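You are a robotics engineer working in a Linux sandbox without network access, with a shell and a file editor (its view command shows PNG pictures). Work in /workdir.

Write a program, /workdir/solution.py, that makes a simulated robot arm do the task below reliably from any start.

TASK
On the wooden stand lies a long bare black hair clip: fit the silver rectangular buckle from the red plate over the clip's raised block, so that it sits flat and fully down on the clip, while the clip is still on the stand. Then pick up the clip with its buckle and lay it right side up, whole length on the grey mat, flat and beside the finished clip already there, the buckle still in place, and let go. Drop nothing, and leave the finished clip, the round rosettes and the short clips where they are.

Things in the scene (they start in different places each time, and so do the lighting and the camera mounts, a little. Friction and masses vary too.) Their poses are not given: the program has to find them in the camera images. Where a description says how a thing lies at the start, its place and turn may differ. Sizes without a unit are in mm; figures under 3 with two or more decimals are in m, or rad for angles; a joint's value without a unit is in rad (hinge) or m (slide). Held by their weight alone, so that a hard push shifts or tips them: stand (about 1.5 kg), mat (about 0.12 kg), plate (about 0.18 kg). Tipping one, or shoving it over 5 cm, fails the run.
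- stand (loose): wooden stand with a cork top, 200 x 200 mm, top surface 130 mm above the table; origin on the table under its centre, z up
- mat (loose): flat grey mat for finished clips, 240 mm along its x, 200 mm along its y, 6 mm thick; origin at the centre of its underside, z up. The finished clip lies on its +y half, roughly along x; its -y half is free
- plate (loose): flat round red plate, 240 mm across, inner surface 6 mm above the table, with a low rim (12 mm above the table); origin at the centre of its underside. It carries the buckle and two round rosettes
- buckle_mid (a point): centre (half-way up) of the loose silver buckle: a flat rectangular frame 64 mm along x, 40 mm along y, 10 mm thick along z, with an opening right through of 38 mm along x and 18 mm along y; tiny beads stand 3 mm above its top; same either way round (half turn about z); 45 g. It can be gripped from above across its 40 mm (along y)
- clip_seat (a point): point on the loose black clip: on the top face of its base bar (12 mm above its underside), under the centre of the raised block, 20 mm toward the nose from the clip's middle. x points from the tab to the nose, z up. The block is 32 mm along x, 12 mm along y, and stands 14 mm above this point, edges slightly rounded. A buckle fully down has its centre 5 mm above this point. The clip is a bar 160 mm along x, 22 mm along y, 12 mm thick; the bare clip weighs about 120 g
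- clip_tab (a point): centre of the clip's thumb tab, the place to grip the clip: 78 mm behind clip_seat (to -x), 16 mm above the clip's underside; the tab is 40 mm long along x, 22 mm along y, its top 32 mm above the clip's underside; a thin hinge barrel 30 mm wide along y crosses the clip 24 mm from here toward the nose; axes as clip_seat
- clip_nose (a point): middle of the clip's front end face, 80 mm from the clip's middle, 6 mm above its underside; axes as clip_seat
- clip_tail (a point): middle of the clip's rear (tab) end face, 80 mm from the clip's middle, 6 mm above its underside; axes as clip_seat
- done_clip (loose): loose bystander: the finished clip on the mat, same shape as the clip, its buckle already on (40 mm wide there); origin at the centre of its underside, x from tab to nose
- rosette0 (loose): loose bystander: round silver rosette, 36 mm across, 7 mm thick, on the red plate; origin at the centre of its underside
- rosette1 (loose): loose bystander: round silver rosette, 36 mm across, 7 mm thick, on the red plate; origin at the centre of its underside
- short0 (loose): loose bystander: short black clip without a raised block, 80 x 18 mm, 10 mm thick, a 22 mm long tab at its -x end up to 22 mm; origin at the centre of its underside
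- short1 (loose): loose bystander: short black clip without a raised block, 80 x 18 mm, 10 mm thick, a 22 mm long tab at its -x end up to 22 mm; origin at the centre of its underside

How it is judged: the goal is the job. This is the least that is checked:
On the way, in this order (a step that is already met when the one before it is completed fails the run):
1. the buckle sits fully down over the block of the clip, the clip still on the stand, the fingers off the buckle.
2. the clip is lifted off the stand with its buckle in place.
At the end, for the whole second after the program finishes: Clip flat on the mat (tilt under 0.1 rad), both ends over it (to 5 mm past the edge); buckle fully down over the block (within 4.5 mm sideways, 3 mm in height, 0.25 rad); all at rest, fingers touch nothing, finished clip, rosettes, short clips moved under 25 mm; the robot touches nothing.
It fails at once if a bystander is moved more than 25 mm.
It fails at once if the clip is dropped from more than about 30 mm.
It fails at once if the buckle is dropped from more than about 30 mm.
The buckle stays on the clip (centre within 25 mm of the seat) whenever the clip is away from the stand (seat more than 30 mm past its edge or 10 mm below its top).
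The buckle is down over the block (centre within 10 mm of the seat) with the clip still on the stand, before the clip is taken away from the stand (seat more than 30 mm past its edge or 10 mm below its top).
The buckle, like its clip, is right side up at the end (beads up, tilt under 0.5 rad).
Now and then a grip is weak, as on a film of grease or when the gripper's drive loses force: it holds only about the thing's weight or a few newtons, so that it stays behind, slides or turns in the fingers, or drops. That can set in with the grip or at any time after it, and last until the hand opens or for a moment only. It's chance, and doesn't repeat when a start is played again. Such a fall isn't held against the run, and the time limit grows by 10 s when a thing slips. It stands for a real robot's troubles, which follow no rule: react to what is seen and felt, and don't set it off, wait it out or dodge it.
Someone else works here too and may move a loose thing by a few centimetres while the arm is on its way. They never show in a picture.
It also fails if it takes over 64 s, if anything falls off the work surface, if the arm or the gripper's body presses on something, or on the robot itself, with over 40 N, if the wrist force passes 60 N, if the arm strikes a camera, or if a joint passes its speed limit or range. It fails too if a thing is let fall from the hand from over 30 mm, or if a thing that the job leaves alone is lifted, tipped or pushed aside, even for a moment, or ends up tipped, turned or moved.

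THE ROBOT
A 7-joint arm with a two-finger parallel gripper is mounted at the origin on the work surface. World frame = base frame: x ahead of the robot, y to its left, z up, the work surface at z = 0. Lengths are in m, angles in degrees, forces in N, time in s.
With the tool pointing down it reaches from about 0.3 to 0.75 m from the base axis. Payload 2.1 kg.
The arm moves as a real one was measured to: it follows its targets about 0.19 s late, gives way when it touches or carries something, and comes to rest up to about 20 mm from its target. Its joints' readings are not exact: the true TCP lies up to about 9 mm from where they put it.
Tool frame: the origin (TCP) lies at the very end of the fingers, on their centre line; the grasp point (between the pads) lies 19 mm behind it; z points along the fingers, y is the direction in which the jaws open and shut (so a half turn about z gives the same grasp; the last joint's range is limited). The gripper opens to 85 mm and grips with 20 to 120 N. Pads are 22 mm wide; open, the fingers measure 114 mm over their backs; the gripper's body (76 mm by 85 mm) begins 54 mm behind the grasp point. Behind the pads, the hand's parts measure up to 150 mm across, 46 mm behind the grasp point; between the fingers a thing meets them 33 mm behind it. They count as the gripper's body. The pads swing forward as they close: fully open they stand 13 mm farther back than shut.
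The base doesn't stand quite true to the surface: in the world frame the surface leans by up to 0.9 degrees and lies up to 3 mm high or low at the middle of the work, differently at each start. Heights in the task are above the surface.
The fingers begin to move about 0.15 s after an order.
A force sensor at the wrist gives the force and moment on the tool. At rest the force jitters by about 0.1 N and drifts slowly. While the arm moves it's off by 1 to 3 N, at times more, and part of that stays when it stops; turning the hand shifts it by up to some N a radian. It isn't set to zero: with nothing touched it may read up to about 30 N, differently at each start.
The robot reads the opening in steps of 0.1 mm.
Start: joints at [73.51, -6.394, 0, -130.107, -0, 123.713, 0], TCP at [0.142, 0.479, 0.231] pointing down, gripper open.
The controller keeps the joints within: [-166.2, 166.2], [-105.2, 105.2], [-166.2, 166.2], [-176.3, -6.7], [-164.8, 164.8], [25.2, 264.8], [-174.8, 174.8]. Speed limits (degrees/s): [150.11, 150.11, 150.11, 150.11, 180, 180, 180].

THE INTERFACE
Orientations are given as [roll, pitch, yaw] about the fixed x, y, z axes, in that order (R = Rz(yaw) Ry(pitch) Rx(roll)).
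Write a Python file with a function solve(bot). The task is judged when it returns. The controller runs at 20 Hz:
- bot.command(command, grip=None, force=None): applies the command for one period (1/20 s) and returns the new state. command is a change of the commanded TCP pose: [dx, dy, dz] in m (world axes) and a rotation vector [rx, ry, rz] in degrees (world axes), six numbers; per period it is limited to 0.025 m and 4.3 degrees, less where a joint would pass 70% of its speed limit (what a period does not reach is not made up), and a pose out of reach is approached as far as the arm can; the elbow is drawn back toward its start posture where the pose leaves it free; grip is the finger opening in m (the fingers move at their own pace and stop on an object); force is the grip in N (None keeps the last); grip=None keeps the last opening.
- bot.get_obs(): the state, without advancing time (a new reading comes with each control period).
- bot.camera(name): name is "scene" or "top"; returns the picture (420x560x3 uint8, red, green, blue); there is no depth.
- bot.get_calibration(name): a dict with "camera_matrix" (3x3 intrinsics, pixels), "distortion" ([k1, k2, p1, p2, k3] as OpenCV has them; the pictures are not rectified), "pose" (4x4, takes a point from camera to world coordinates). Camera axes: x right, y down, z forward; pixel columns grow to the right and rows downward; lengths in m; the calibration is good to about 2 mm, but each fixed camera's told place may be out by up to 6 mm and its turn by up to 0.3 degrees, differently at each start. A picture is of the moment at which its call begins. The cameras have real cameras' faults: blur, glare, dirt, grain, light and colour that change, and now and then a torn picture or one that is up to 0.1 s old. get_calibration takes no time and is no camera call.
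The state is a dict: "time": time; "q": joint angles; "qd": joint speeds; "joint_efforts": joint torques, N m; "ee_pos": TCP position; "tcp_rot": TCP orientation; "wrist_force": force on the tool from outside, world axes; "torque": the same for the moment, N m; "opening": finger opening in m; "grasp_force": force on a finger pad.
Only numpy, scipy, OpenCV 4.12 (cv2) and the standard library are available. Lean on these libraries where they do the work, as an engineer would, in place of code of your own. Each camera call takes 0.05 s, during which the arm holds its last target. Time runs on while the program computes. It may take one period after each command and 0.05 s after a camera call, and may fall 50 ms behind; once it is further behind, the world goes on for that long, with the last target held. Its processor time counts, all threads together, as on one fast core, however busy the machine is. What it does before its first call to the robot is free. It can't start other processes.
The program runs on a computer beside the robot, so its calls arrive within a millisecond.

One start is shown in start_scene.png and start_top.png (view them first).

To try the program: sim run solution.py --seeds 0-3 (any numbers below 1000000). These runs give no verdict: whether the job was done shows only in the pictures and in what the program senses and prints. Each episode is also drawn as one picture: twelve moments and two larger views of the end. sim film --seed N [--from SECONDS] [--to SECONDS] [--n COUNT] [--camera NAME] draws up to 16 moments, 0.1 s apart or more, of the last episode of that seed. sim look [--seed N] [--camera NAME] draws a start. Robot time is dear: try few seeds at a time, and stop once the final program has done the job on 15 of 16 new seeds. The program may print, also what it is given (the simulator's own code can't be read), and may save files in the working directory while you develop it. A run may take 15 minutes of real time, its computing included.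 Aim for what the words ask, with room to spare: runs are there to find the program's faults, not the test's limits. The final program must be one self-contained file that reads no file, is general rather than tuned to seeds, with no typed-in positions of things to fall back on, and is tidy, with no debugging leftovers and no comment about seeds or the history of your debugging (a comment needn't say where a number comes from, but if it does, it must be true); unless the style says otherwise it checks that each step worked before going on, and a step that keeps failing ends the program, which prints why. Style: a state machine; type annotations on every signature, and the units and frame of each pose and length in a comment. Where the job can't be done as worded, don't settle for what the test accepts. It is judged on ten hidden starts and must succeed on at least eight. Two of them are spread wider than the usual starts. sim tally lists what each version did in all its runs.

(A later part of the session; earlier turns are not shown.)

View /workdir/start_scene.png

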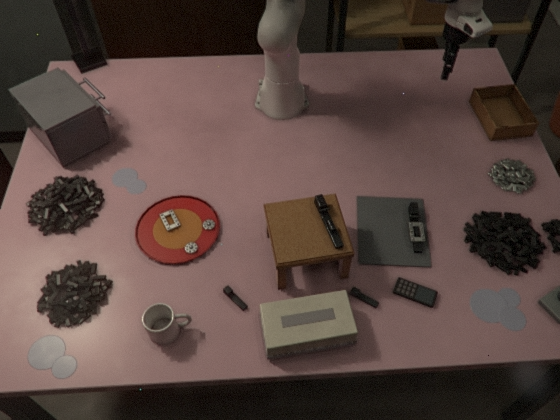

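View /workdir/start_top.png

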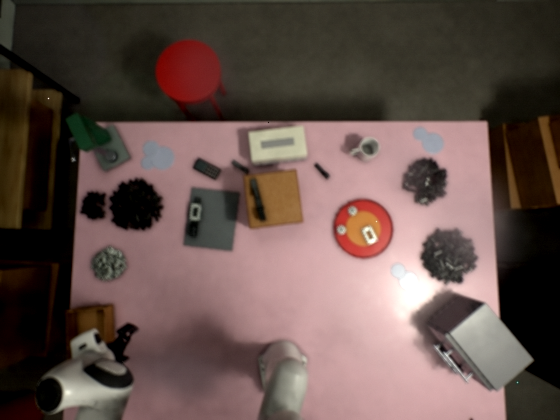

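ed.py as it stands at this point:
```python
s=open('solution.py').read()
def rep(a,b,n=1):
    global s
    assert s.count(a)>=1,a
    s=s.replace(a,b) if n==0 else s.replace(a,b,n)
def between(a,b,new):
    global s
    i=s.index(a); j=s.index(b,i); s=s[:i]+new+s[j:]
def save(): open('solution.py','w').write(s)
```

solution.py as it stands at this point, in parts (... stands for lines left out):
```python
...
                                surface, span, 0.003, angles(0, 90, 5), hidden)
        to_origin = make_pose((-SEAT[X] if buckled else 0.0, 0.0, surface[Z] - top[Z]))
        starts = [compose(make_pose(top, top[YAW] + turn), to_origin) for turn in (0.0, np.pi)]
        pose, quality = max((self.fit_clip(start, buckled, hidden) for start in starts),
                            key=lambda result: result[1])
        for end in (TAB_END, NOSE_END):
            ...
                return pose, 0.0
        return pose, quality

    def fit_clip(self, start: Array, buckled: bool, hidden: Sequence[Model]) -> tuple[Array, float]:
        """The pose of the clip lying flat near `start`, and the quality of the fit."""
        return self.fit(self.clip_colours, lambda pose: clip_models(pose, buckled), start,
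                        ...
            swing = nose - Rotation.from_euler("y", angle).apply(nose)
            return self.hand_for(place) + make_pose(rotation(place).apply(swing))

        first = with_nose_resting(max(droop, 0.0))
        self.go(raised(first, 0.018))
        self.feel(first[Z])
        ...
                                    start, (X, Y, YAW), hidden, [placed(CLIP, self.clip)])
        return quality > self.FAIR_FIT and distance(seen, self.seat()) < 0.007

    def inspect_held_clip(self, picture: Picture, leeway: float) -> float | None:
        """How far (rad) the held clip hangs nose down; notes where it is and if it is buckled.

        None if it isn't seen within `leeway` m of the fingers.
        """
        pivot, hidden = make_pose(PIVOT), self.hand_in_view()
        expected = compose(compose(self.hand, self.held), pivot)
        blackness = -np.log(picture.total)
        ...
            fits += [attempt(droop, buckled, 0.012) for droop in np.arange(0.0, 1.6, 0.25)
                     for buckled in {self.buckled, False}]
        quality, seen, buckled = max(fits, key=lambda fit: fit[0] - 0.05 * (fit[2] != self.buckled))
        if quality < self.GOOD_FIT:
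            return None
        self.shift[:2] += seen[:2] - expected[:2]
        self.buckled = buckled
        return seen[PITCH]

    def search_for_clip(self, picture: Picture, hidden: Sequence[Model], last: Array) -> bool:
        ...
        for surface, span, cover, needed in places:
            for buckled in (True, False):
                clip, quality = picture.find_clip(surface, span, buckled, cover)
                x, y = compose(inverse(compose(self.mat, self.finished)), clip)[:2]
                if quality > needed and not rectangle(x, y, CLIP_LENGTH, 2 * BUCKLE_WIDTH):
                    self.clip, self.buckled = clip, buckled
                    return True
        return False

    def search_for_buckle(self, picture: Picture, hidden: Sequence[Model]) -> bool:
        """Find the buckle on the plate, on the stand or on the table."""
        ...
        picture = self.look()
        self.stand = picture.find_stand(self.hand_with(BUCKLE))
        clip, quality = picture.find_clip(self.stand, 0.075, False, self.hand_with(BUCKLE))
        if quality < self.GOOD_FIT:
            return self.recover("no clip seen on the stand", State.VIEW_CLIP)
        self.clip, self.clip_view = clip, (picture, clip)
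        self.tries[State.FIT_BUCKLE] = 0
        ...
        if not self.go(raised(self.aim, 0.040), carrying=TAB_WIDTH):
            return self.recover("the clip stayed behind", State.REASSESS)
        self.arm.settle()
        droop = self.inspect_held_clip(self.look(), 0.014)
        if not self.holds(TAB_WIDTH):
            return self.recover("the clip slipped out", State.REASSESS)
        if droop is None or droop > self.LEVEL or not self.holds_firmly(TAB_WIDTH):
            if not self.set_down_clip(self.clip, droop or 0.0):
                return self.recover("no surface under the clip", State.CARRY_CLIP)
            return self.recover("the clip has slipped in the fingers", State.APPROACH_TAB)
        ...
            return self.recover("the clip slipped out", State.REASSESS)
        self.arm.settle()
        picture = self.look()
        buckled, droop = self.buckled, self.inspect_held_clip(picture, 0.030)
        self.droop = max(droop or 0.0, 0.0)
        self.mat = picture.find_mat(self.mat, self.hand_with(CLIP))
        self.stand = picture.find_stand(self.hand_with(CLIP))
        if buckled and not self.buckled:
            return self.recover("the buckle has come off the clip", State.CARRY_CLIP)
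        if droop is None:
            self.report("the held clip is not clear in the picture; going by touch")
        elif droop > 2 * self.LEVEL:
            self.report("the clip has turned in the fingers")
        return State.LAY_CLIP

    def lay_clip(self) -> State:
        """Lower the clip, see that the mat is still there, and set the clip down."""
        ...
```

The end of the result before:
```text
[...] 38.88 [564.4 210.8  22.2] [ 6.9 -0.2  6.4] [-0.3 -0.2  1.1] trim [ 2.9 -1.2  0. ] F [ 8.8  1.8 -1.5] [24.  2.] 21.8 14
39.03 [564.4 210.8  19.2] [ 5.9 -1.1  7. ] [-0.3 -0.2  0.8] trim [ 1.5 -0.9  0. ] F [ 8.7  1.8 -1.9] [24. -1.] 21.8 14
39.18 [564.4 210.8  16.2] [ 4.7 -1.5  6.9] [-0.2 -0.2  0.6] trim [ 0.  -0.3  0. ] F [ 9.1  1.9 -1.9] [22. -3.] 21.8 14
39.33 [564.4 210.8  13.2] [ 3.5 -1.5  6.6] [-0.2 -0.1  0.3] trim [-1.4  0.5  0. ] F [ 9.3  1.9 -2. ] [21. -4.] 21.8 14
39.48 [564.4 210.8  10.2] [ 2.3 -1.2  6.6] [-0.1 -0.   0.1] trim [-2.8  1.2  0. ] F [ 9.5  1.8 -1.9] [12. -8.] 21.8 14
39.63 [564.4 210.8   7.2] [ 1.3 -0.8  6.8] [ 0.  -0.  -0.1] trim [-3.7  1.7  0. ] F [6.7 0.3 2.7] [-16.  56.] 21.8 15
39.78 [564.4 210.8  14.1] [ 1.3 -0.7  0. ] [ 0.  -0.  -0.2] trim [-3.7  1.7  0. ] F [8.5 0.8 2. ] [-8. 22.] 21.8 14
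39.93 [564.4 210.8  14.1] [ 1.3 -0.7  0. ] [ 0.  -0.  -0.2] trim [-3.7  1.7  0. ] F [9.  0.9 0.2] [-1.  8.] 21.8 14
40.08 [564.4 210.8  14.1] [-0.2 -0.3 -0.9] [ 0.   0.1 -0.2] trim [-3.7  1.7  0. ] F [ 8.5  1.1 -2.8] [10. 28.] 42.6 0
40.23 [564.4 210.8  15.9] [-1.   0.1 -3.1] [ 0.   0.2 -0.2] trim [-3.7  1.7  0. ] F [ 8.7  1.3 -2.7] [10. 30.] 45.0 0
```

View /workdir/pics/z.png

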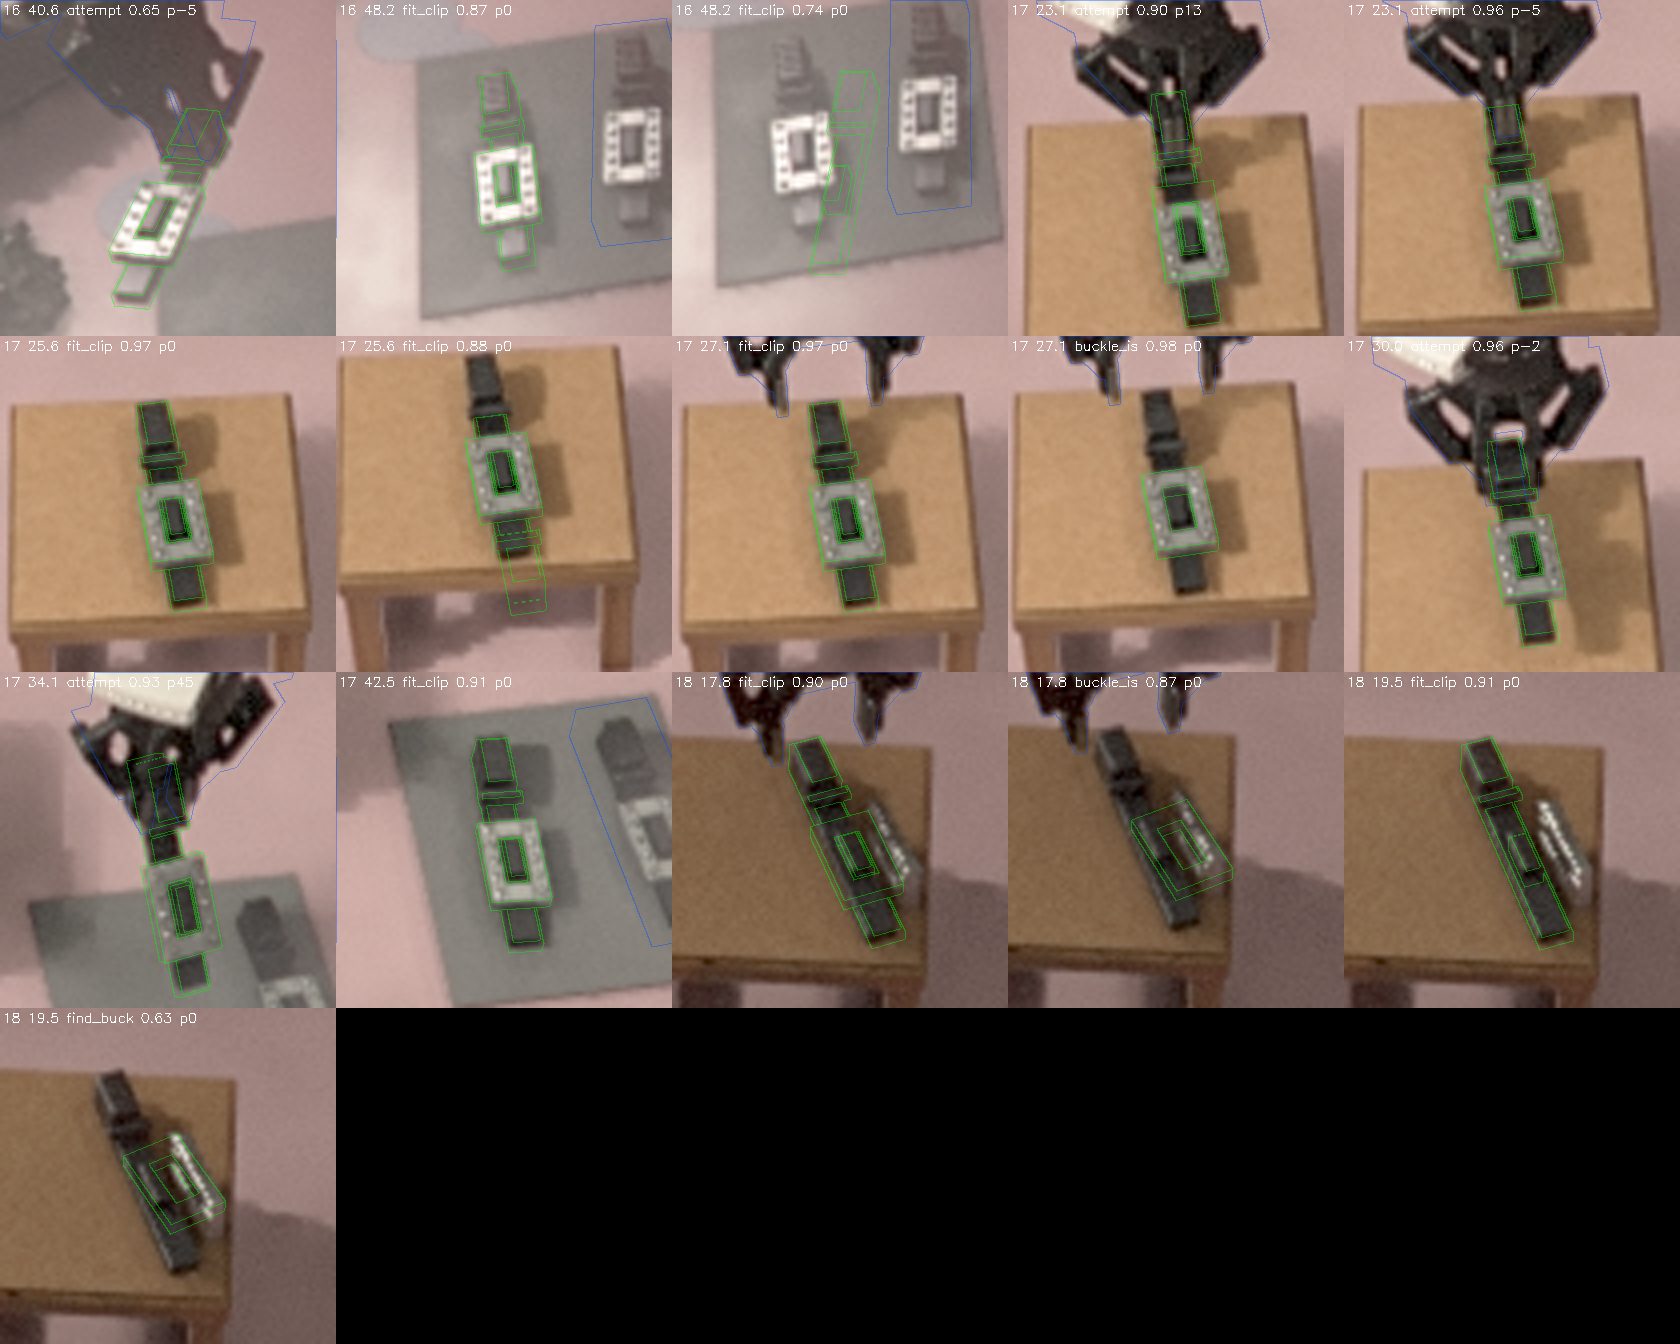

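```bash
cd /workdir && cat > p.py <<'E'
from ed import *
between('''        pose, quality = max((self.fit_clip(start''','''    def fit_clip''','''        return max((self.fit_clip(start, buckled, hidden) for start in starts),
                   key=lambda result: result[1])

    def ends_are_black(self, clip: Array, buckled: bool, hidden: Sequence[Model]) -> bool:
        """Whether a fitted clip is more than a shadow or a loose buckle. Glare can make it False."""
        on_cork = clip[Z] > STAND_TOP / 2
        tones = [self.tone(placed(end, clip), hidden, 0.6) for end in (TAB_END, NOSE_END)]
        return all(lightness < (0.85 if buckled else 0.55) or (on_cork and redness < 0.5)
                   for lightness, redness in tones)

''')
between('''                x, y = compose(inverse(compose(self.mat, self.finished)), clip)[:2]''','''                    self.clip, self.buckled = clip''','''                x, y = compose(inverse(compose(self.mat, self.finished)), clip)[:2]
                if quality < needed or rectangle(x, y, CLIP_LENGTH, 2 * BUCKLE_WIDTH):
                    continue
                as_left = buckled == self.buckled and distance(clip, self.clip) < 0.025
                if as_left or picture.ends_are_black(clip, buckled, cover):
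''')
rep('''        if quality < self.GOOD_FIT:
            return None
''','''        if quality < (self.FAIR_FIT if abs(seen[PITCH]) < 0.2 else self.GOOD_FIT):
            return None
''')
rep('''        droop = self.inspect_held_clip(self.look(), 0.014)
''','''        droop = self.inspect_held_clip(self.look(), 0.014)
''')
between('''    def inspect_held_clip(''','''        pivot, hidden = make_pose(PIVOT)''','''    def inspect_held_clip(self, picture: Picture, leeway: float) -> float:
        """How far (rad) the held clip hangs nose down; notes where it is and if it is buckled.

        It is sought within `leeway` m of where the fingers should have it.
        """
''')
rep('''            return None
        self.shift[:2] += seen[:2] - expected[:2]
        self.buckled = buckled
        return seen[PITCH]''','''            self.report("the held clip is not clear in the picture; going by touch")
            return 0.0
        self.shift[:2] += seen[:2] - expected[:2]
        self.buckled = buckled
        return max(seen[PITCH], 0.0)''')
rep("if droop is None or droop > self.LEVEL or","if droop > self.LEVEL or")
rep("self.set_down_clip(self.clip, droop or 0.0)","self.set_down_clip(self.clip, droop)")
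rep('''        buckled, droop = self.buckled, self.inspect_held_clip(picture, 0.030)
        self.droop = max(droop or 0.0, 0.0)
''','''        was_buckled = self.buckled
        self.droop = self.inspect_held_clip(picture, 0.030)
''')
rep("if buckled and not self.buckled:","if was_buckled and not self.buckled:")
rep('''        if droop is None:
            self.report("the held clip is not clear in the picture; going by touch")
        elif droop > 2 * self.LEVEL:''','''        if self.droop > 2 * self.LEVEL:''')
rep("with_nose_resting(max(droop, 0.0))","with_nose_resting(droop)")
save()
E
python3 p.py; awk 'length>100{print FILENAME":"FNR": "length}' solution.py; python3 -m pyflakes solution.py 2>&1 | head; sed -n '/^class State/,$p' solution.py | head -330
```

```bash
cd /workdir && sed -n '/    def search_for_clip/,$p' solution.py
```

```text
solution.py:325: 101
solution.py:427: 101
solution.py:475: 103
solution.py:490: 101
solution.py:828: 101
solution.py:1213: 101
class State(Enum):
    SURVEY = auto()
    PICK_BUCKLE = auto()
    VIEW_CLIP = auto()
    TOUCH_BLOCK = auto()
    PUT_DOWN_BUCKLE = auto()
    FIT_BUCKLE = auto()
    APPROACH_TAB = auto()
    PICK_CLIP = auto()
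    CARRY_CLIP = auto()
    LAY_CLIP = auto()
    REASSESS = auto()
    DONE = auto()


class Job:
    """The state machine: each state does one step, checks it, and names the next state.

    Poses are in the seen frame unless a comment says otherwise.
    """

    # Aims of successive tries at fitting the buckle, along and across the clip, m. The opening
    # leaves 3 mm all round the block, so each try covers a square of 6 mm.
    AIMS = np.array([(0, 0), (-2.5, -2.5), (-2.5, 2.5), (2.5, -2.5), (2.5, 2.5)]) / 1000
    MAX_TRIES = {State.PUT_DOWN_BUCKLE: 2, State.REASSESS: 6}
    DEFAULT_TRIES = 5
    # Shares of the contrast that a model must explain; the wider the search, the more.
    FAIR_FIT, GOOD_FIT, SURE_FIT = 0.55, 0.72, 0.84
    FEELING_SPEED = 0.016  # m/s
    REACH_BELOW = 0.022  # m: how far past its expected height a touch is still sought
    LEVEL = 0.09  # rad: the most that a held clip may droop and count as level

    def __init__(self, bot: Any) -> None:
        self.camera = Camera(bot.get_calibration("scene"))
        self.arm = Arm(bot)
        self.tries: Counter[State] = Counter()
        self.shift = np.zeros(6)  # a pose in the seen frame less the same pose in the arm frame
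        self.felt = np.zeros(6)  # where the shift's z was last measured
        self.held = np.zeros(6)  # pose of the thing in the fingers, hand frame
        self.finished = np.zeros(6)  # pose of the finished clip, frame of the mat
        self.stand, self.mat, self.buckle, self.clip = np.zeros((4, 6))
        self.rosettes: list[Array] = []
        self.clip_view: tuple[Picture, Array] | None = None  # last clear view, and its pose there
        self.buckled = False  # whether the buckle is on the clip
        self.droop = 0.0  # how far the held clip hangs nose down, rad

    def run(self) -> None:
        state = State.SURVEY
        while state is not State.DONE:
            self.tries[state] += 1
            if self.tries[state] > self.MAX_TRIES.get(state, self.DEFAULT_TRIES):
                raise Failure(f"step {state.name} keeps failing")
            state = getattr(self, state.name.lower())()

    def report(self, trouble: str) -> None:
        print(f"{self.arm.state['time']:.1f} s: {trouble}")

    def recover(self, trouble: str, state: State) -> State:
        """Say what went wrong, and pass on the state that deals with it."""
        self.report(trouble)
        return state

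    # ---- moving

    @property
    def hand(self) -> Array:
        return self.arm.pose + self.shift

    @property
    def aim(self) -> Array:
        """The hand's target."""
        return self.arm.target + self.shift

    def holds(self, width: float) -> bool:
        return abs(self.arm.opening - width) < 0.009

    def holds_firmly(self, width: float) -> bool:
        return self.holds(width) and self.arm.state["grasp_force"] > self.arm.grip_force / 3

    def grasp(self, width: float, force: float) -> bool:
        """Close with `force` N; unless something `width` m wide is held firmly, open again."""
        opening = self.arm.grip
        self.arm.set_grip(0.0, force)
        firm = self.holds_firmly(width)
        if not firm:
            self.arm.set_grip(opening, 40.0)
        return firm

    def go(self, *goals: Array, carrying: float | None = None) -> bool:
        """Move the hand; False if it has lost the thing, `carrying` m wide, that it held."""
        return self.arm.move([goal - self.shift for goal in goals],
                             lambda: carrying is None or self.holds(carrying))

    def travel(self, goal: Array, carrying: float | None = None,
               height: float = TRAVEL_HEIGHT) -> bool:
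        """Take the hand up to `height` m, across, and down to `goal`."""
        up, across = (raised(pose, max(height - pose[Z], 0.0)) for pose in (self.aim, goal))
        return self.go(up, across, goal, carrying=carrying)

    def hover(self, goal: Array) -> None:
        """Bring the empty hand to rest at `goal`, climbing no higher if it is close by."""
        close = distance(self.aim, goal) < 0.1 and abs(self.aim[Z] - goal[Z]) < 0.07
        self.travel(goal, height=goal[Z] if close else TRAVEL_HEIGHT)
        self.arm.settle()

    def feel(self, height: float) -> bool:
        """Lower the hand to a touch that is expected with the TCP at `height` m."""
        return self.arm.descend(height - self.REACH_BELOW - self.shift[Z], self.FEELING_SPEED)

    def note_height(self, height: float, place: Array) -> None:
        """A touch at `place` shows the TCP to be at `height` m: move the shift along the sight."""
        true = self.camera.point_at(self.camera.project(self.hand[:3]), height)
        self.shift += make_pose(true - self.hand[:3])
        self.felt = place

    def feel_surface(self, place: Array) -> bool:
        """Touch the open fingertips on the surface under `place`, to learn its height."""
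        height = place[Z] - pad_setback(self.arm.opening)
        touched = self.feel(height)
        if touched:
            self.note_height(height, place)
        return touched

    def press_and_release(self, place: Array, opening: float) -> bool:
        """Press the loosely held thing flat at `place` and open to `opening` m.

        If nothing is felt there, the grip is tightened again and the answer is False.
        """
        floor = self.hand_for(place)[Z] - self.REACH_BELOW - self.shift[Z]  # arm frame
        touched = self.arm.descend(floor, 0.02, contact=4.0)
        if touched:
            self.arm.set_grip(opening, 40.0)
        else:
            self.arm.set_grip(0.0, 100.0)
        return touched

    def set_down_clip(self, place: Array, droop: float) -> bool:
        """Lay the held clip, which hangs nose down by `droop` rad, at `place` and let go.

        After the first touch the grip is eased, so that the clip turns flat as the hand goes on.
        """
        def with_nose_resting(angle: float) -> Array:
            nose = np.array([CLIP_LENGTH / 2, 0.0, 0.0]) - PIVOT
            swing = nose - Rotation.from_euler("y", angle).apply(nose)
            return self.hand_for(place) + make_pose(rotation(place).apply(swing))

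        first = with_nose_resting(droop)
        self.go(raised(first, 0.018))
        self.feel(first[Z])
        self.arm.loosen(12.0)
        for angle in np.arange(droop - 0.2, 0.12, -0.2):
            self.go(with_nose_resting(angle))
        self.clip = place
        return self.press_and_release(place, 0.045)

    # ---- places

    def hand_for(self, pose: Array) -> Array:
        """The pose of the hand that puts the held thing at `pose`."""
        return compose(pose, inverse(self.held))

    def vantage(self) -> Array:
        """A pose of the hand above and behind the clip, from which it hides none of it."""
        view = self.camera.position[:2] - self.clip[:2]
        place = self.clip[:2] - 0.05 * view / np.linalg.norm(view)
        return make_pose((*place, self.clip[Z] + 0.135), self.seat()[YAW])

    def clear_side(self, across: float, above: float) -> float:
        """The side of the seat (+1 or -1) where a buckle is seen against the most bare cork.

        `across` and `above` are the buckle's offsets from the seat, m.
        """
        def room(side: float) -> float:
            pixel = self.camera.project(self.seat(0.010, side * across, above)[:3])
            backdrop = make_pose(self.camera.point_at(pixel, STAND_TOP))
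            to_edge = STAND_SIZE / 2 - np.abs(compose(inverse(self.stand), backdrop)[:2])
            return min(*to_edge, abs(compose(inverse(self.clip), backdrop)[Y]) - TAB_WIDTH / 2)
        return max((-1.0, 1.0), key=room)

    def seat(self, along: float = 0.0, across: float = 0.0, above: float = 0.0) -> Array:
        """The pose of a seated buckle, turned as the hand takes it, plus offsets (clip frame, m)."""
        place = compose(self.clip, make_pose(SEAT + (along, across, above)))
        return make_pose(place, wrap(self.clip[YAW], np.pi))

    def tab(self) -> Array:
        """The pose of the hand that grips the clip."""
        return make_pose(compose(self.clip, make_pose(TAB_GRIP)), wrap(self.clip[YAW], np.pi))

    def resting_place(self) -> Array:
        """Where the held clip goes: beside the finished one, or back on the stand if it is bare."""
        heading = self.held[YAW]  # 0 or half a turn, whichever way the hand has it
        if not self.buckled:
            return make_pose(self.stand, heading)
        side = -np.sign(self.finished[Y])
        for across in np.arange(0.040, 0.0, -0.005):  # m from the mat's middle
            place = make_pose(compose(self.mat, make_pose((0, side * across, 0))),
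                              wrap(self.mat[YAW], np.pi) + heading)
            grip = compose(inverse(self.stand), self.hand_for(place))
            room = np.linalg.norm(np.maximum(np.abs(grip[:2]) - STAND_SIZE / 2, 0))
            if room > 0.095 or across + abs(self.finished[Y]) < 0.075:
                break
        return place

    def clip_is_on_mat(self) -> bool:
        """Whether both its ends are well inside the mat's edges."""
        on_mat = compose(inverse(self.mat), self.clip)
        ends = [compose(on_mat, make_pose((x * CLIP_LENGTH / 2, 0, 0))) for x in (-1, 1)]
        return all(np.all(np.abs(end[:2]) < MAT_SIZE / 2 - 0.005) for end in ends)

    def buckle_opening(self) -> float:
        """The opening (m) that leaves as much room to the rosettes as to the buckle."""
        opening = 0.068 if self.buckle[Z] < STAND_TOP / 2 else 0.058  # the clip may be close
        for rosette in self.rosettes:
            x, y = np.abs(compose(inverse(self.buckle), make_pose(rosette))[:2])
            if x < ROSETTE_RADIUS + 0.028:
                opening = min(opening, BUCKLE_WIDTH / 2 + y - ROSETTE_RADIUS - FINGER_THICKNESS)
        return max(opening, 0.050)

    # ---- seeing

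    def look(self) -> Picture:
        return Picture(self.camera, self.camera.develop(*self.arm.frames()))

    def hand_in_view(self) -> list[Model]:
        """The finger farther from the camera, the nearer one, and the rest of the hand."""
        plus, minus, body = (placed(m, self.hand) for m in hand_models(self.arm.opening))
        plus_is_near = rotation(self.hand).inv().apply(self.camera.position - self.hand[:3])[Y] > 0
        return [minus, plus, body] if plus_is_near else [plus, minus, body]

    def hand_with(self, thing: Model) -> list[Model]:
        """The hand and the thing that it holds."""
        return [*self.hand_in_view(), placed(thing, compose(self.hand, self.held))]

    def register_fingers(self, picture: Picture) -> bool:
        """Correct the shift by where the dark, empty fingers are seen; False if they aren't."""
        plus, minus, body = hand_models(self.arm.opening)
        start = picture.snap(-picture.red, plus + minus, self.hand, [placed(body, self.hand)])
        seen, quality = picture.fit(picture.red, lambda pose: [placed(plus + minus, pose)], start,
                                    (X, Y), [placed(body, start)])
        if quality > self.FAIR_FIT:
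            self.shift += seen - self.hand
        return quality > self.FAIR_FIT

    def register_buckle(self, picture: Picture) -> bool:
        """Correct the shift by where the held buckle is seen; False if it isn't."""
        before = self.shift.copy()
        guess = compose(self.hand, self.held)
        expected = picture.snap(picture.buckle_likeness, BUCKLE, guess, self.hand_in_view()[1:])
        self.shift += expected - guess
        far, near, body = self.hand_in_view()
        seen, quality = picture.fit(picture.buckle_colours, lambda pose: [placed(BUCKLE, pose)],
                                    expected, (X, Y), [near, body], [placed(CLIP, self.clip), far])
        # If a fresh grip has not made the fit good, then it is the light that spoils it.
        if quality < (self.FAIR_FIT if self.tries[State.PUT_DOWN_BUCKLE] else self.GOOD_FIT):
            self.shift = before
            return False
        self.shift[:2] += seen[:2] - expected[:2]
        return True

    def follow_clip(self, picture: Picture) -> bool:
        """Follow a small move of the partly hidden clip; False if it has moved far.

        The same parts of it are fitted here and in its last clear view, so the bias cancels.
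        """
        clear, there = self.clip_view
        hidden = self.hand_with(BUCKLE)
        (now, quality), (then, before) = (
            view.fit(view.clip_colours, lambda pose: [placed(CLIP, pose)], there, (X, Y), hidden)
            for view in (picture, clear))
        if quality < before - 0.15 or distance(now, then) > 0.005:
            return False
        self.clip = there + (now - then if distance(now, then) > 0.002 else 0.0)
        return True

    def buckle_is_seated(self, picture: Picture) -> bool:
        """Whether the buckle, sought on its own against the cork, is found on the clip's seat."""
        hidden = self.hand_in_view()
        start = picture.snap(picture.buckle_likeness, BUCKLE, self.seat(), hidden)
        seen, quality = picture.fit(picture.buckle_colours, lambda pose: [placed(BUCKLE, pose)],
                                    start, (X, Y, YAW), hidden, [placed(CLIP, self.clip)])
        return quality > self.FAIR_FIT and distance(seen, self.seat()) < 0.007

    def inspect_held_clip(self, picture: Picture, leeway: float) -> float:
        """How far (rad) the held clip hangs nose down; notes where it is and if it is buckled.

        It is sought within `leeway` m of where the fingers should have it.
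        """
        pivot, hidden = make_pose(PIVOT), self.hand_in_view()
        expected = compose(compose(self.hand, self.held), pivot)
        blackness = -np.log(picture.total)

        def attempt(droop: float, buckled: bool, span: float) -> tuple[float, Array, bool]:
            start = compose(make_pose(expected, expected[YAW], droop), inverse(pivot))
            start, _ = picture.snap_clip(blackness, start, buckled, span, hidden)
            seen, quality = picture.fit(
                picture.clip_colours, lambda p: clip_models(compose(p, inverse(pivot)), buckled),
                compose(start, pivot), (X, Y, PITCH), hidden)
            nose = placed(NOSE_END, compose(seen, inverse(pivot)))
            phantom = seen[PITCH] > 0.3 and picture.tone(nose, hidden, 0.6)[0] > 0.8
            return 0.0 if phantom or distance(seen, expected) > leeway else quality, seen, buckled

        fits = [attempt(0.0, self.buckled, 0.0), attempt(0.0, self.buckled, 0.016)]
        if max(quality for quality, _, _ in fits) < self.GOOD_FIT + 0.08:
            fits += [attempt(droop, buckled, 0.012) for droop in np.arange(0.0, 1.6, 0.25)
                     for buckled in {self.buckled, False}]
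        quality, seen, buckled = max(fits, key=lambda fit: fit[0] - 0.05 * (fit[2] != self.buckled))
        if quality < (self.FAIR_FIT if abs(seen[PITCH]) < 0.2 else self.GOOD_FIT):
            self.report("the held clip is not clear in the picture; going by touch")
            return 0.0
        self.shift[:2] += seen[:2] - expected[:2]
        self.buckled = buckled
        return max(seen[PITCH], 0.0)

    def search_for_clip(self, picture: Picture, hidden: Sequence[Model], last: Array) -> bool:
        """Find the clip on the stand, on the mat or on the table, first near the place `last`."""
        below = [*hidden, *self.no_go_zones()]
        places = sorted([(self.stand, 0.075, hidden, self.GOOD_FIT),
                         (self.mat, 0.09, below, self.GOOD_FIT)],
                        key=lambda place: distance(place[0], last))
        places.append((make_pose((*last[:2], 0.0)), 0.25, below, self.SURE_FIT))
        for surface, span, cover, needed in places:
            for buckled in (True, False):
                clip, quality = picture.find_clip(surface, span, buckled, cover)
                x, y = compose(inverse(compose(self.mat, self.finished)), clip)[:2]
                if quality < needed or rectangle(x, y, CLIP_LENGTH, 2 * BUCKLE_WIDTH):
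                    continue
                as_left = buckled == self.buckled and distance(clip, self.clip) < 0.025
                if as_left or picture.ends_are_black(clip, buckled, cover):
                    self.clip, self.buckled = clip, buckled
                    return True
```

```text
    def search_for_clip(self, picture: Picture, hidden: Sequence[Model], last: Array) -> bool:
        """Find the clip on the stand, on the mat or on the table, first near the place `last`."""
        below = [*hidden, *self.no_go_zones()]
        places = sorted([(self.stand, 0.075, hidden, self.GOOD_FIT),
                         (self.mat, 0.09, below, self.GOOD_FIT)],
                        key=lambda place: distance(place[0], last))
        places.append((make_pose((*last[:2], 0.0)), 0.25, below, self.SURE_FIT))
        for surface, span, cover, needed in places:
            for buckled in (True, False):
                clip, quality = picture.find_clip(surface, span, buckled, cover)
                x, y = compose(inverse(compose(self.mat, self.finished)), clip)[:2]
                if quality < needed or rectangle(x, y, CLIP_LENGTH, 2 * BUCKLE_WIDTH):
                    continue
                as_left = buckled == self.buckled and distance(clip, self.clip) < 0.025
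                if as_left or picture.ends_are_black(clip, buckled, cover):
                    self.clip, self.buckled = clip, buckled
                    return True
        return False

    def search_for_buckle(self, picture: Picture, hidden: Sequence[Model]) -> bool:
        """Find the buckle on the plate, on the stand or on the table."""
        plate, below = picture.find_plate(hidden), [*hidden, *self.no_go_zones()]
        for surface, span, cover, needed in (
                (plate, 0.095, hidden, self.GOOD_FIT), (self.stand, 0.085, hidden, self.GOOD_FIT),
                (make_pose((*WORK_CENTRE, 0.0)), WORK_SPAN, below, self.SURE_FIT)):
            buckle, quality = picture.find_buckle(surface, span, cover)
            if quality > needed:
                break
        else:
            return False
        x, y, z = np.abs(compose(inverse(self.clip), buckle)[:3])
        if x < 0.09 and y < 0.03 and z < 0.01:  # it lies on the clip, so higher than supposed
            pixel = self.camera.project(buckle[:3])
            buckle[:3] = self.camera.point_at(pixel, buckle[Z] + SEAT[Z] + BLOCK_HEIGHT / 2)
        self.buckle = buckle
        self.rosettes = picture.find_rosettes(plate, buckle)
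        return True

    def no_go_zones(self) -> list[Model]:
        """The stand and the finished clip, which a search of the table must pass over."""
        return [placed([box(-100, 100, -100, 100, -130, 0)[None]], self.stand),
                placed([box(-90, 90, -26, 26, 0, 32)[None]], compose(self.mat, self.finished))]

    # ---- states

    def survey(self) -> State:
        """Find everything while the arm is out of the way."""
        picture = self.look()
        plate, self.stand, self.mat = picture.find_plate(), picture.find_stand(), picture.find_mat()
        finished, _ = picture.find_clip(self.mat, 0.09, True)
        self.finished = compose(inverse(self.mat), finished)
        self.clip, _ = picture.find_clip(self.stand, 0.075, False)
        self.buckle, quality = picture.find_buckle(plate, 0.085)
        if quality < self.FAIR_FIT:
            return self.recover("no buckle seen on the plate", State.SURVEY)
        self.rosettes = picture.find_rosettes(plate, self.buckle)
        return State.PICK_BUCKLE

    def pick_buckle(self) -> State:
        """Line the fingers up by sight, feel for the surface, and grip."""
        def above(height: float) -> Array:
            # A little toward the robot's base: the hand drifts outward as it starts to rise.
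            return compose(make_pose(self.buckle, yaw), make_pose((-0.005, 0.0, height)))

        yaw = wrap(self.buckle[YAW], np.pi)
        self.arm.grip = self.buckle_opening()
        self.hover(above(0.048))
        picture = self.look()
        if not self.register_fingers(picture):
            return self.recover("the fingers are not clear in the picture", State.REASSESS)
        seen, quality = picture.find_buckle(self.buckle, 0.012, self.hand_in_view())
        if quality < self.FAIR_FIT or distance(seen, self.buckle) > 0.008:
            return self.recover("the buckle is no longer where it was", State.REASSESS)
        self.buckle = seen
        yaw += wrap(seen[YAW] - yaw, np.pi)
        self.go(above(0.018))
        if self.buckle[Z] > STAND_TOP + SEAT[Z]:  # astray on the clip: keep above the bar
            self.arm.descend(self.buckle[Z] - 0.004 - self.shift[Z], self.FEELING_SPEED)
        elif self.feel_surface(self.buckle):
            # The pads swing forward as they close, and would drag the plate if they touched it.
            self.arm.back_off(pad_setback(self.arm.opening) - pad_setback(BUCKLE_WIDTH) + 0.002)
        else:
            return self.recover("no surface under the buckle", State.REASSESS)
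        if not self.grasp(BUCKLE_WIDTH, 50.0):
            return self.recover("no firm grip on the buckle", State.PICK_BUCKLE)
        self.held = make_pose(compose(inverse(self.hand), self.buckle)[:3] * (1, 0, 1))
        return State.VIEW_CLIP

    def view_clip(self) -> State:
        """Carry the buckle to the stand, and measure the clip while nothing hides it."""
        if not self.travel(self.vantage(), BUCKLE_WIDTH):
            return self.recover("the buckle slipped out", State.REASSESS)
        self.arm.settle()
        picture = self.look()
        self.stand = picture.find_stand(self.hand_with(BUCKLE))
        clip, quality = picture.find_clip(self.stand, 0.075, False, self.hand_with(BUCKLE))
        if quality < self.GOOD_FIT:
            return self.recover("no clip seen on the stand", State.VIEW_CLIP)
        self.clip, self.clip_view = clip, (picture, clip)
        self.tries[State.FIT_BUCKLE] = 0
        return State.TOUCH_BLOCK

    def touch_block(self) -> State:
        """Rest one side of the buckle on the block: one camera can't tell height from range."""
        offset = (0.026, BLOCK_HEIGHT + 0.028)  # across and above the seat, m
        side = self.clear_side(*offset)
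        if not self.go(self.hand_for(self.seat(0.0, side * offset[0], offset[1])),
                       carrying=BUCKLE_WIDTH):
            return self.recover("the buckle slipped out", State.REASSESS)
        self.arm.settle()
        picture = self.look()
        if not self.register_buckle(picture):
            return self.recover("the held buckle doesn't look right", State.PUT_DOWN_BUCKLE)
        if not self.follow_clip(picture):
            return self.recover("the clip is no longer where it was", State.VIEW_CLIP)
        on_block = self.seat(0.0, side * 0.012, BLOCK_HEIGHT)
        self.go(self.hand_for(raised(on_block, 0.018)))
        touched = self.feel(self.hand_for(on_block)[Z])
        if not self.holds(BUCKLE_WIDTH):
            return self.recover("the buckle slipped out", State.REASSESS)
        if not touched:
            return self.recover("the block was not felt", State.PUT_DOWN_BUCKLE)
        self.note_height(self.hand[Z] + on_block[Z] - compose(self.hand, self.held)[Z], on_block)
        picture, from_above = self.look(), self.shift.copy()
        if not self.register_buckle(picture):
            return self.recover("the held buckle doesn't look right", State.PUT_DOWN_BUCKLE)
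        if not self.follow_clip(picture):
            return self.recover("the clip is no longer where it was", State.VIEW_CLIP)
        if distance(from_above, self.shift) < 0.005:
            self.shift = (self.shift + from_above) / 2
        return State.FIT_BUCKLE

    def put_down_buckle(self) -> State:
        """Lay the buckle flat on the stand beside the clip, to grip it afresh."""
        along, across = compose(inverse(self.clip), self.stand)[:2]
        beside = compose(self.clip, make_pose((along, np.copysign(0.064, across), 0.0)))
        self.buckle, self.rosettes = make_pose(beside, self.seat()[YAW]), []
        grip = self.hand_for(self.buckle)
        if not self.travel(raised(grip, 0.045), BUCKLE_WIDTH, grip[Z] + 0.075):
            return self.recover("the buckle slipped out", State.REASSESS)
        self.feel(grip[Z])
        self.arm.loosen(8.0)
        if not self.press_and_release(self.buckle, self.buckle_opening()):
            return self.recover("no surface under the buckle", State.VIEW_CLIP)
        return State.PICK_BUCKLE

    def fit_buckle(self) -> State:
        """Lower the buckle over the block, and let go if it went all the way down."""
        tries = self.tries[State.FIT_BUCKLE]
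        goal = self.hand_for(self.seat(*self.AIMS[tries - 1]))
        self.go(raised(self.aim, 0.020), raised(goal, BLOCK_HEIGHT + 0.020))
        self.arm.hold(0.25)
        seated = goal[Z] - self.shift[Z]  # arm frame
        self.arm.descend(seated - 0.014, self.FEELING_SPEED, gate=seated + BLOCK_HEIGHT)
        if self.holds(BUCKLE_WIDTH) and self.arm.pose[Z] > seated + BLOCK_HEIGHT / 2:
            if tries == len(self.AIMS):
                return self.recover("the buckle won't go over the block", State.PUT_DOWN_BUCKLE)
            if not self.follow_clip(self.look()):
                return self.recover("the clip is no longer where it was", State.VIEW_CLIP)
            return self.recover("the buckle caught on the block", State.FIT_BUCKLE)
        self.arm.set_grip(0.058, 40.0)
        self.buckled = True
        return State.APPROACH_TAB

    def approach_tab(self) -> State:
        """Go above the tab, and see from there that the clip and its buckle are in place."""
        self.arm.grip = 0.056
        self.hover(raised(self.tab(), 0.052))
        picture = self.look()
        if distance(self.felt, self.clip) > 0.1:
            self.register_fingers(picture)
        seen, quality = picture.fit_clip(self.clip, self.buckled, self.hand_in_view())
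        if quality < self.GOOD_FIT or distance(seen, self.clip) > 0.010:
            return self.recover("the clip is not as expected", State.REASSESS)
        self.clip = seen
        on_stand = self.clip[Z] > STAND_TOP / 2
        if self.buckled and on_stand and not self.buckle_is_seated(picture):
            return self.recover("the buckle is not on its seat", State.REASSESS)
        return State.PICK_CLIP

    def pick_clip(self) -> State:
        """Grip the tab, lift, and see that the clip has come along level."""
        tab = self.tab()
        self.go(raised(tab, 0.030))
        if distance(self.felt, self.clip) < 0.1 and abs(self.felt[Z] - self.clip[Z]) < 0.05:
            blocked = self.arm.descend(tab[Z] + 0.004 - self.shift[Z], 0.028)
        else:
            blocked = not self.feel_surface(self.clip)
            self.arm.back_off(pad_setback(self.arm.opening) + 0.006)
        if blocked and self.hand[Z] > tab[Z] + 0.01:
            return self.recover("the fingers can't get down beside the tab", State.REASSESS)
        if not self.grasp(TAB_WIDTH, 100.0):
            return self.recover("no firm grip on the tab", State.APPROACH_TAB)
        offset = compose(inverse(self.hand), self.clip)
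        self.held = make_pose((offset[X], 0.0, offset[Z]), np.pi * round(offset[YAW] / np.pi),
                              offset[PITCH])
        if not self.go(raised(self.aim, 0.040), carrying=TAB_WIDTH):
            return self.recover("the clip stayed behind", State.REASSESS)
        self.arm.settle()
        droop = self.inspect_held_clip(self.look(), 0.014)
        if not self.holds(TAB_WIDTH):
            return self.recover("the clip slipped out", State.REASSESS)
        if droop > self.LEVEL or not self.holds_firmly(TAB_WIDTH):
            if not self.set_down_clip(self.clip, droop):
                return self.recover("no surface under the clip", State.CARRY_CLIP)
            return self.recover("the clip has slipped in the fingers", State.APPROACH_TAB)
        return State.CARRY_CLIP

    def carry_clip(self) -> State:
        """Take the clip high above its resting place, and see how it hangs and where that is now.

        The clip is held askew to the camera: end on, its droop would be ambiguous.
        """
        height = STAND_TOP + 0.045
        goal = self.hand_for(self.resting_place())
        view = self.camera.position - goal[:3]
        facing = np.arctan2(view[Y], view[X])
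        goal[Z], goal[YAW] = height, facing + np.copysign(0.55, self.aim[YAW] - facing)
        if not self.travel(goal, TAB_WIDTH, height):
            return self.recover("the clip slipped out", State.REASSESS)
        self.arm.settle()
        picture = self.look()
        was_buckled = self.buckled
        self.droop = self.inspect_held_clip(picture, 0.030)
        self.mat = picture.find_mat(self.mat, self.hand_with(CLIP))
        self.stand = picture.find_stand(self.hand_with(CLIP))
        if was_buckled and not self.buckled:
            return self.recover("the buckle has come off the clip", State.CARRY_CLIP)
        if self.droop > 2 * self.LEVEL:
            self.report("the clip has turned in the fingers")
        return State.LAY_CLIP

    def lay_clip(self) -> State:
        """Lower the clip, see that the mat is still there, and set the clip down."""
        grip = self.hand_for(self.resting_place())
        low = raised(grip, 0.040 + CLIP_LENGTH * np.sin(self.droop))
        if not self.travel(low, TAB_WIDTH, self.aim[Z]):
            return self.recover("the clip slipped out", State.REASSESS)
        self.arm.settle()
        mat = self.look().find_mat(self.mat, self.hand_with(CLIP))
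        if distance(mat, self.mat) > 0.012:
            self.mat = mat
        if not self.set_down_clip(self.resting_place(), self.droop):
            return self.recover("no surface under the clip", State.CARRY_CLIP)
        return State.REASSESS

    def reassess(self) -> State:
        """Draw the empty hand back, see how things lie, and choose the step that is due."""
        if self.arm.grip < TAB_WIDTH + 0.01:
            self.arm.set_grip(0.056, 40.0)
        last = self.aim
        bearing = np.arctan2(last[Y], last[X])
        self.travel(make_pose((0.36 * np.cos(bearing), 0.36 * np.sin(bearing), 0.28), self.aim[YAW]))
        self.arm.settle()
        picture, hidden = self.look(), self.hand_in_view()
        self.stand, self.mat = picture.find_stand(hidden), picture.find_mat(self.mat, hidden)
        if not self.search_for_clip(picture, hidden, last):
            return self.recover("the clip is not to be seen lying upright", State.REASSESS)
        if self.buckled and self.clip_is_on_mat():
            return State.DONE
        if self.buckled or self.clip[Z] < STAND_TOP / 2:
            return State.APPROACH_TAB
        if not self.search_for_buckle(picture, hidden):
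            return self.recover("the buckle is not to be seen", State.REASSESS)
        return State.PICK_BUCKLE


def solve(bot: Any) -> None:
    cv2.setNumThreads(1)
    try:
        Job(bot).run()
    except Failure as failure:
        print(f"Stopped: {failure}")
    else:
        print("Done: the clip lies on the mat with its buckle on.")
```

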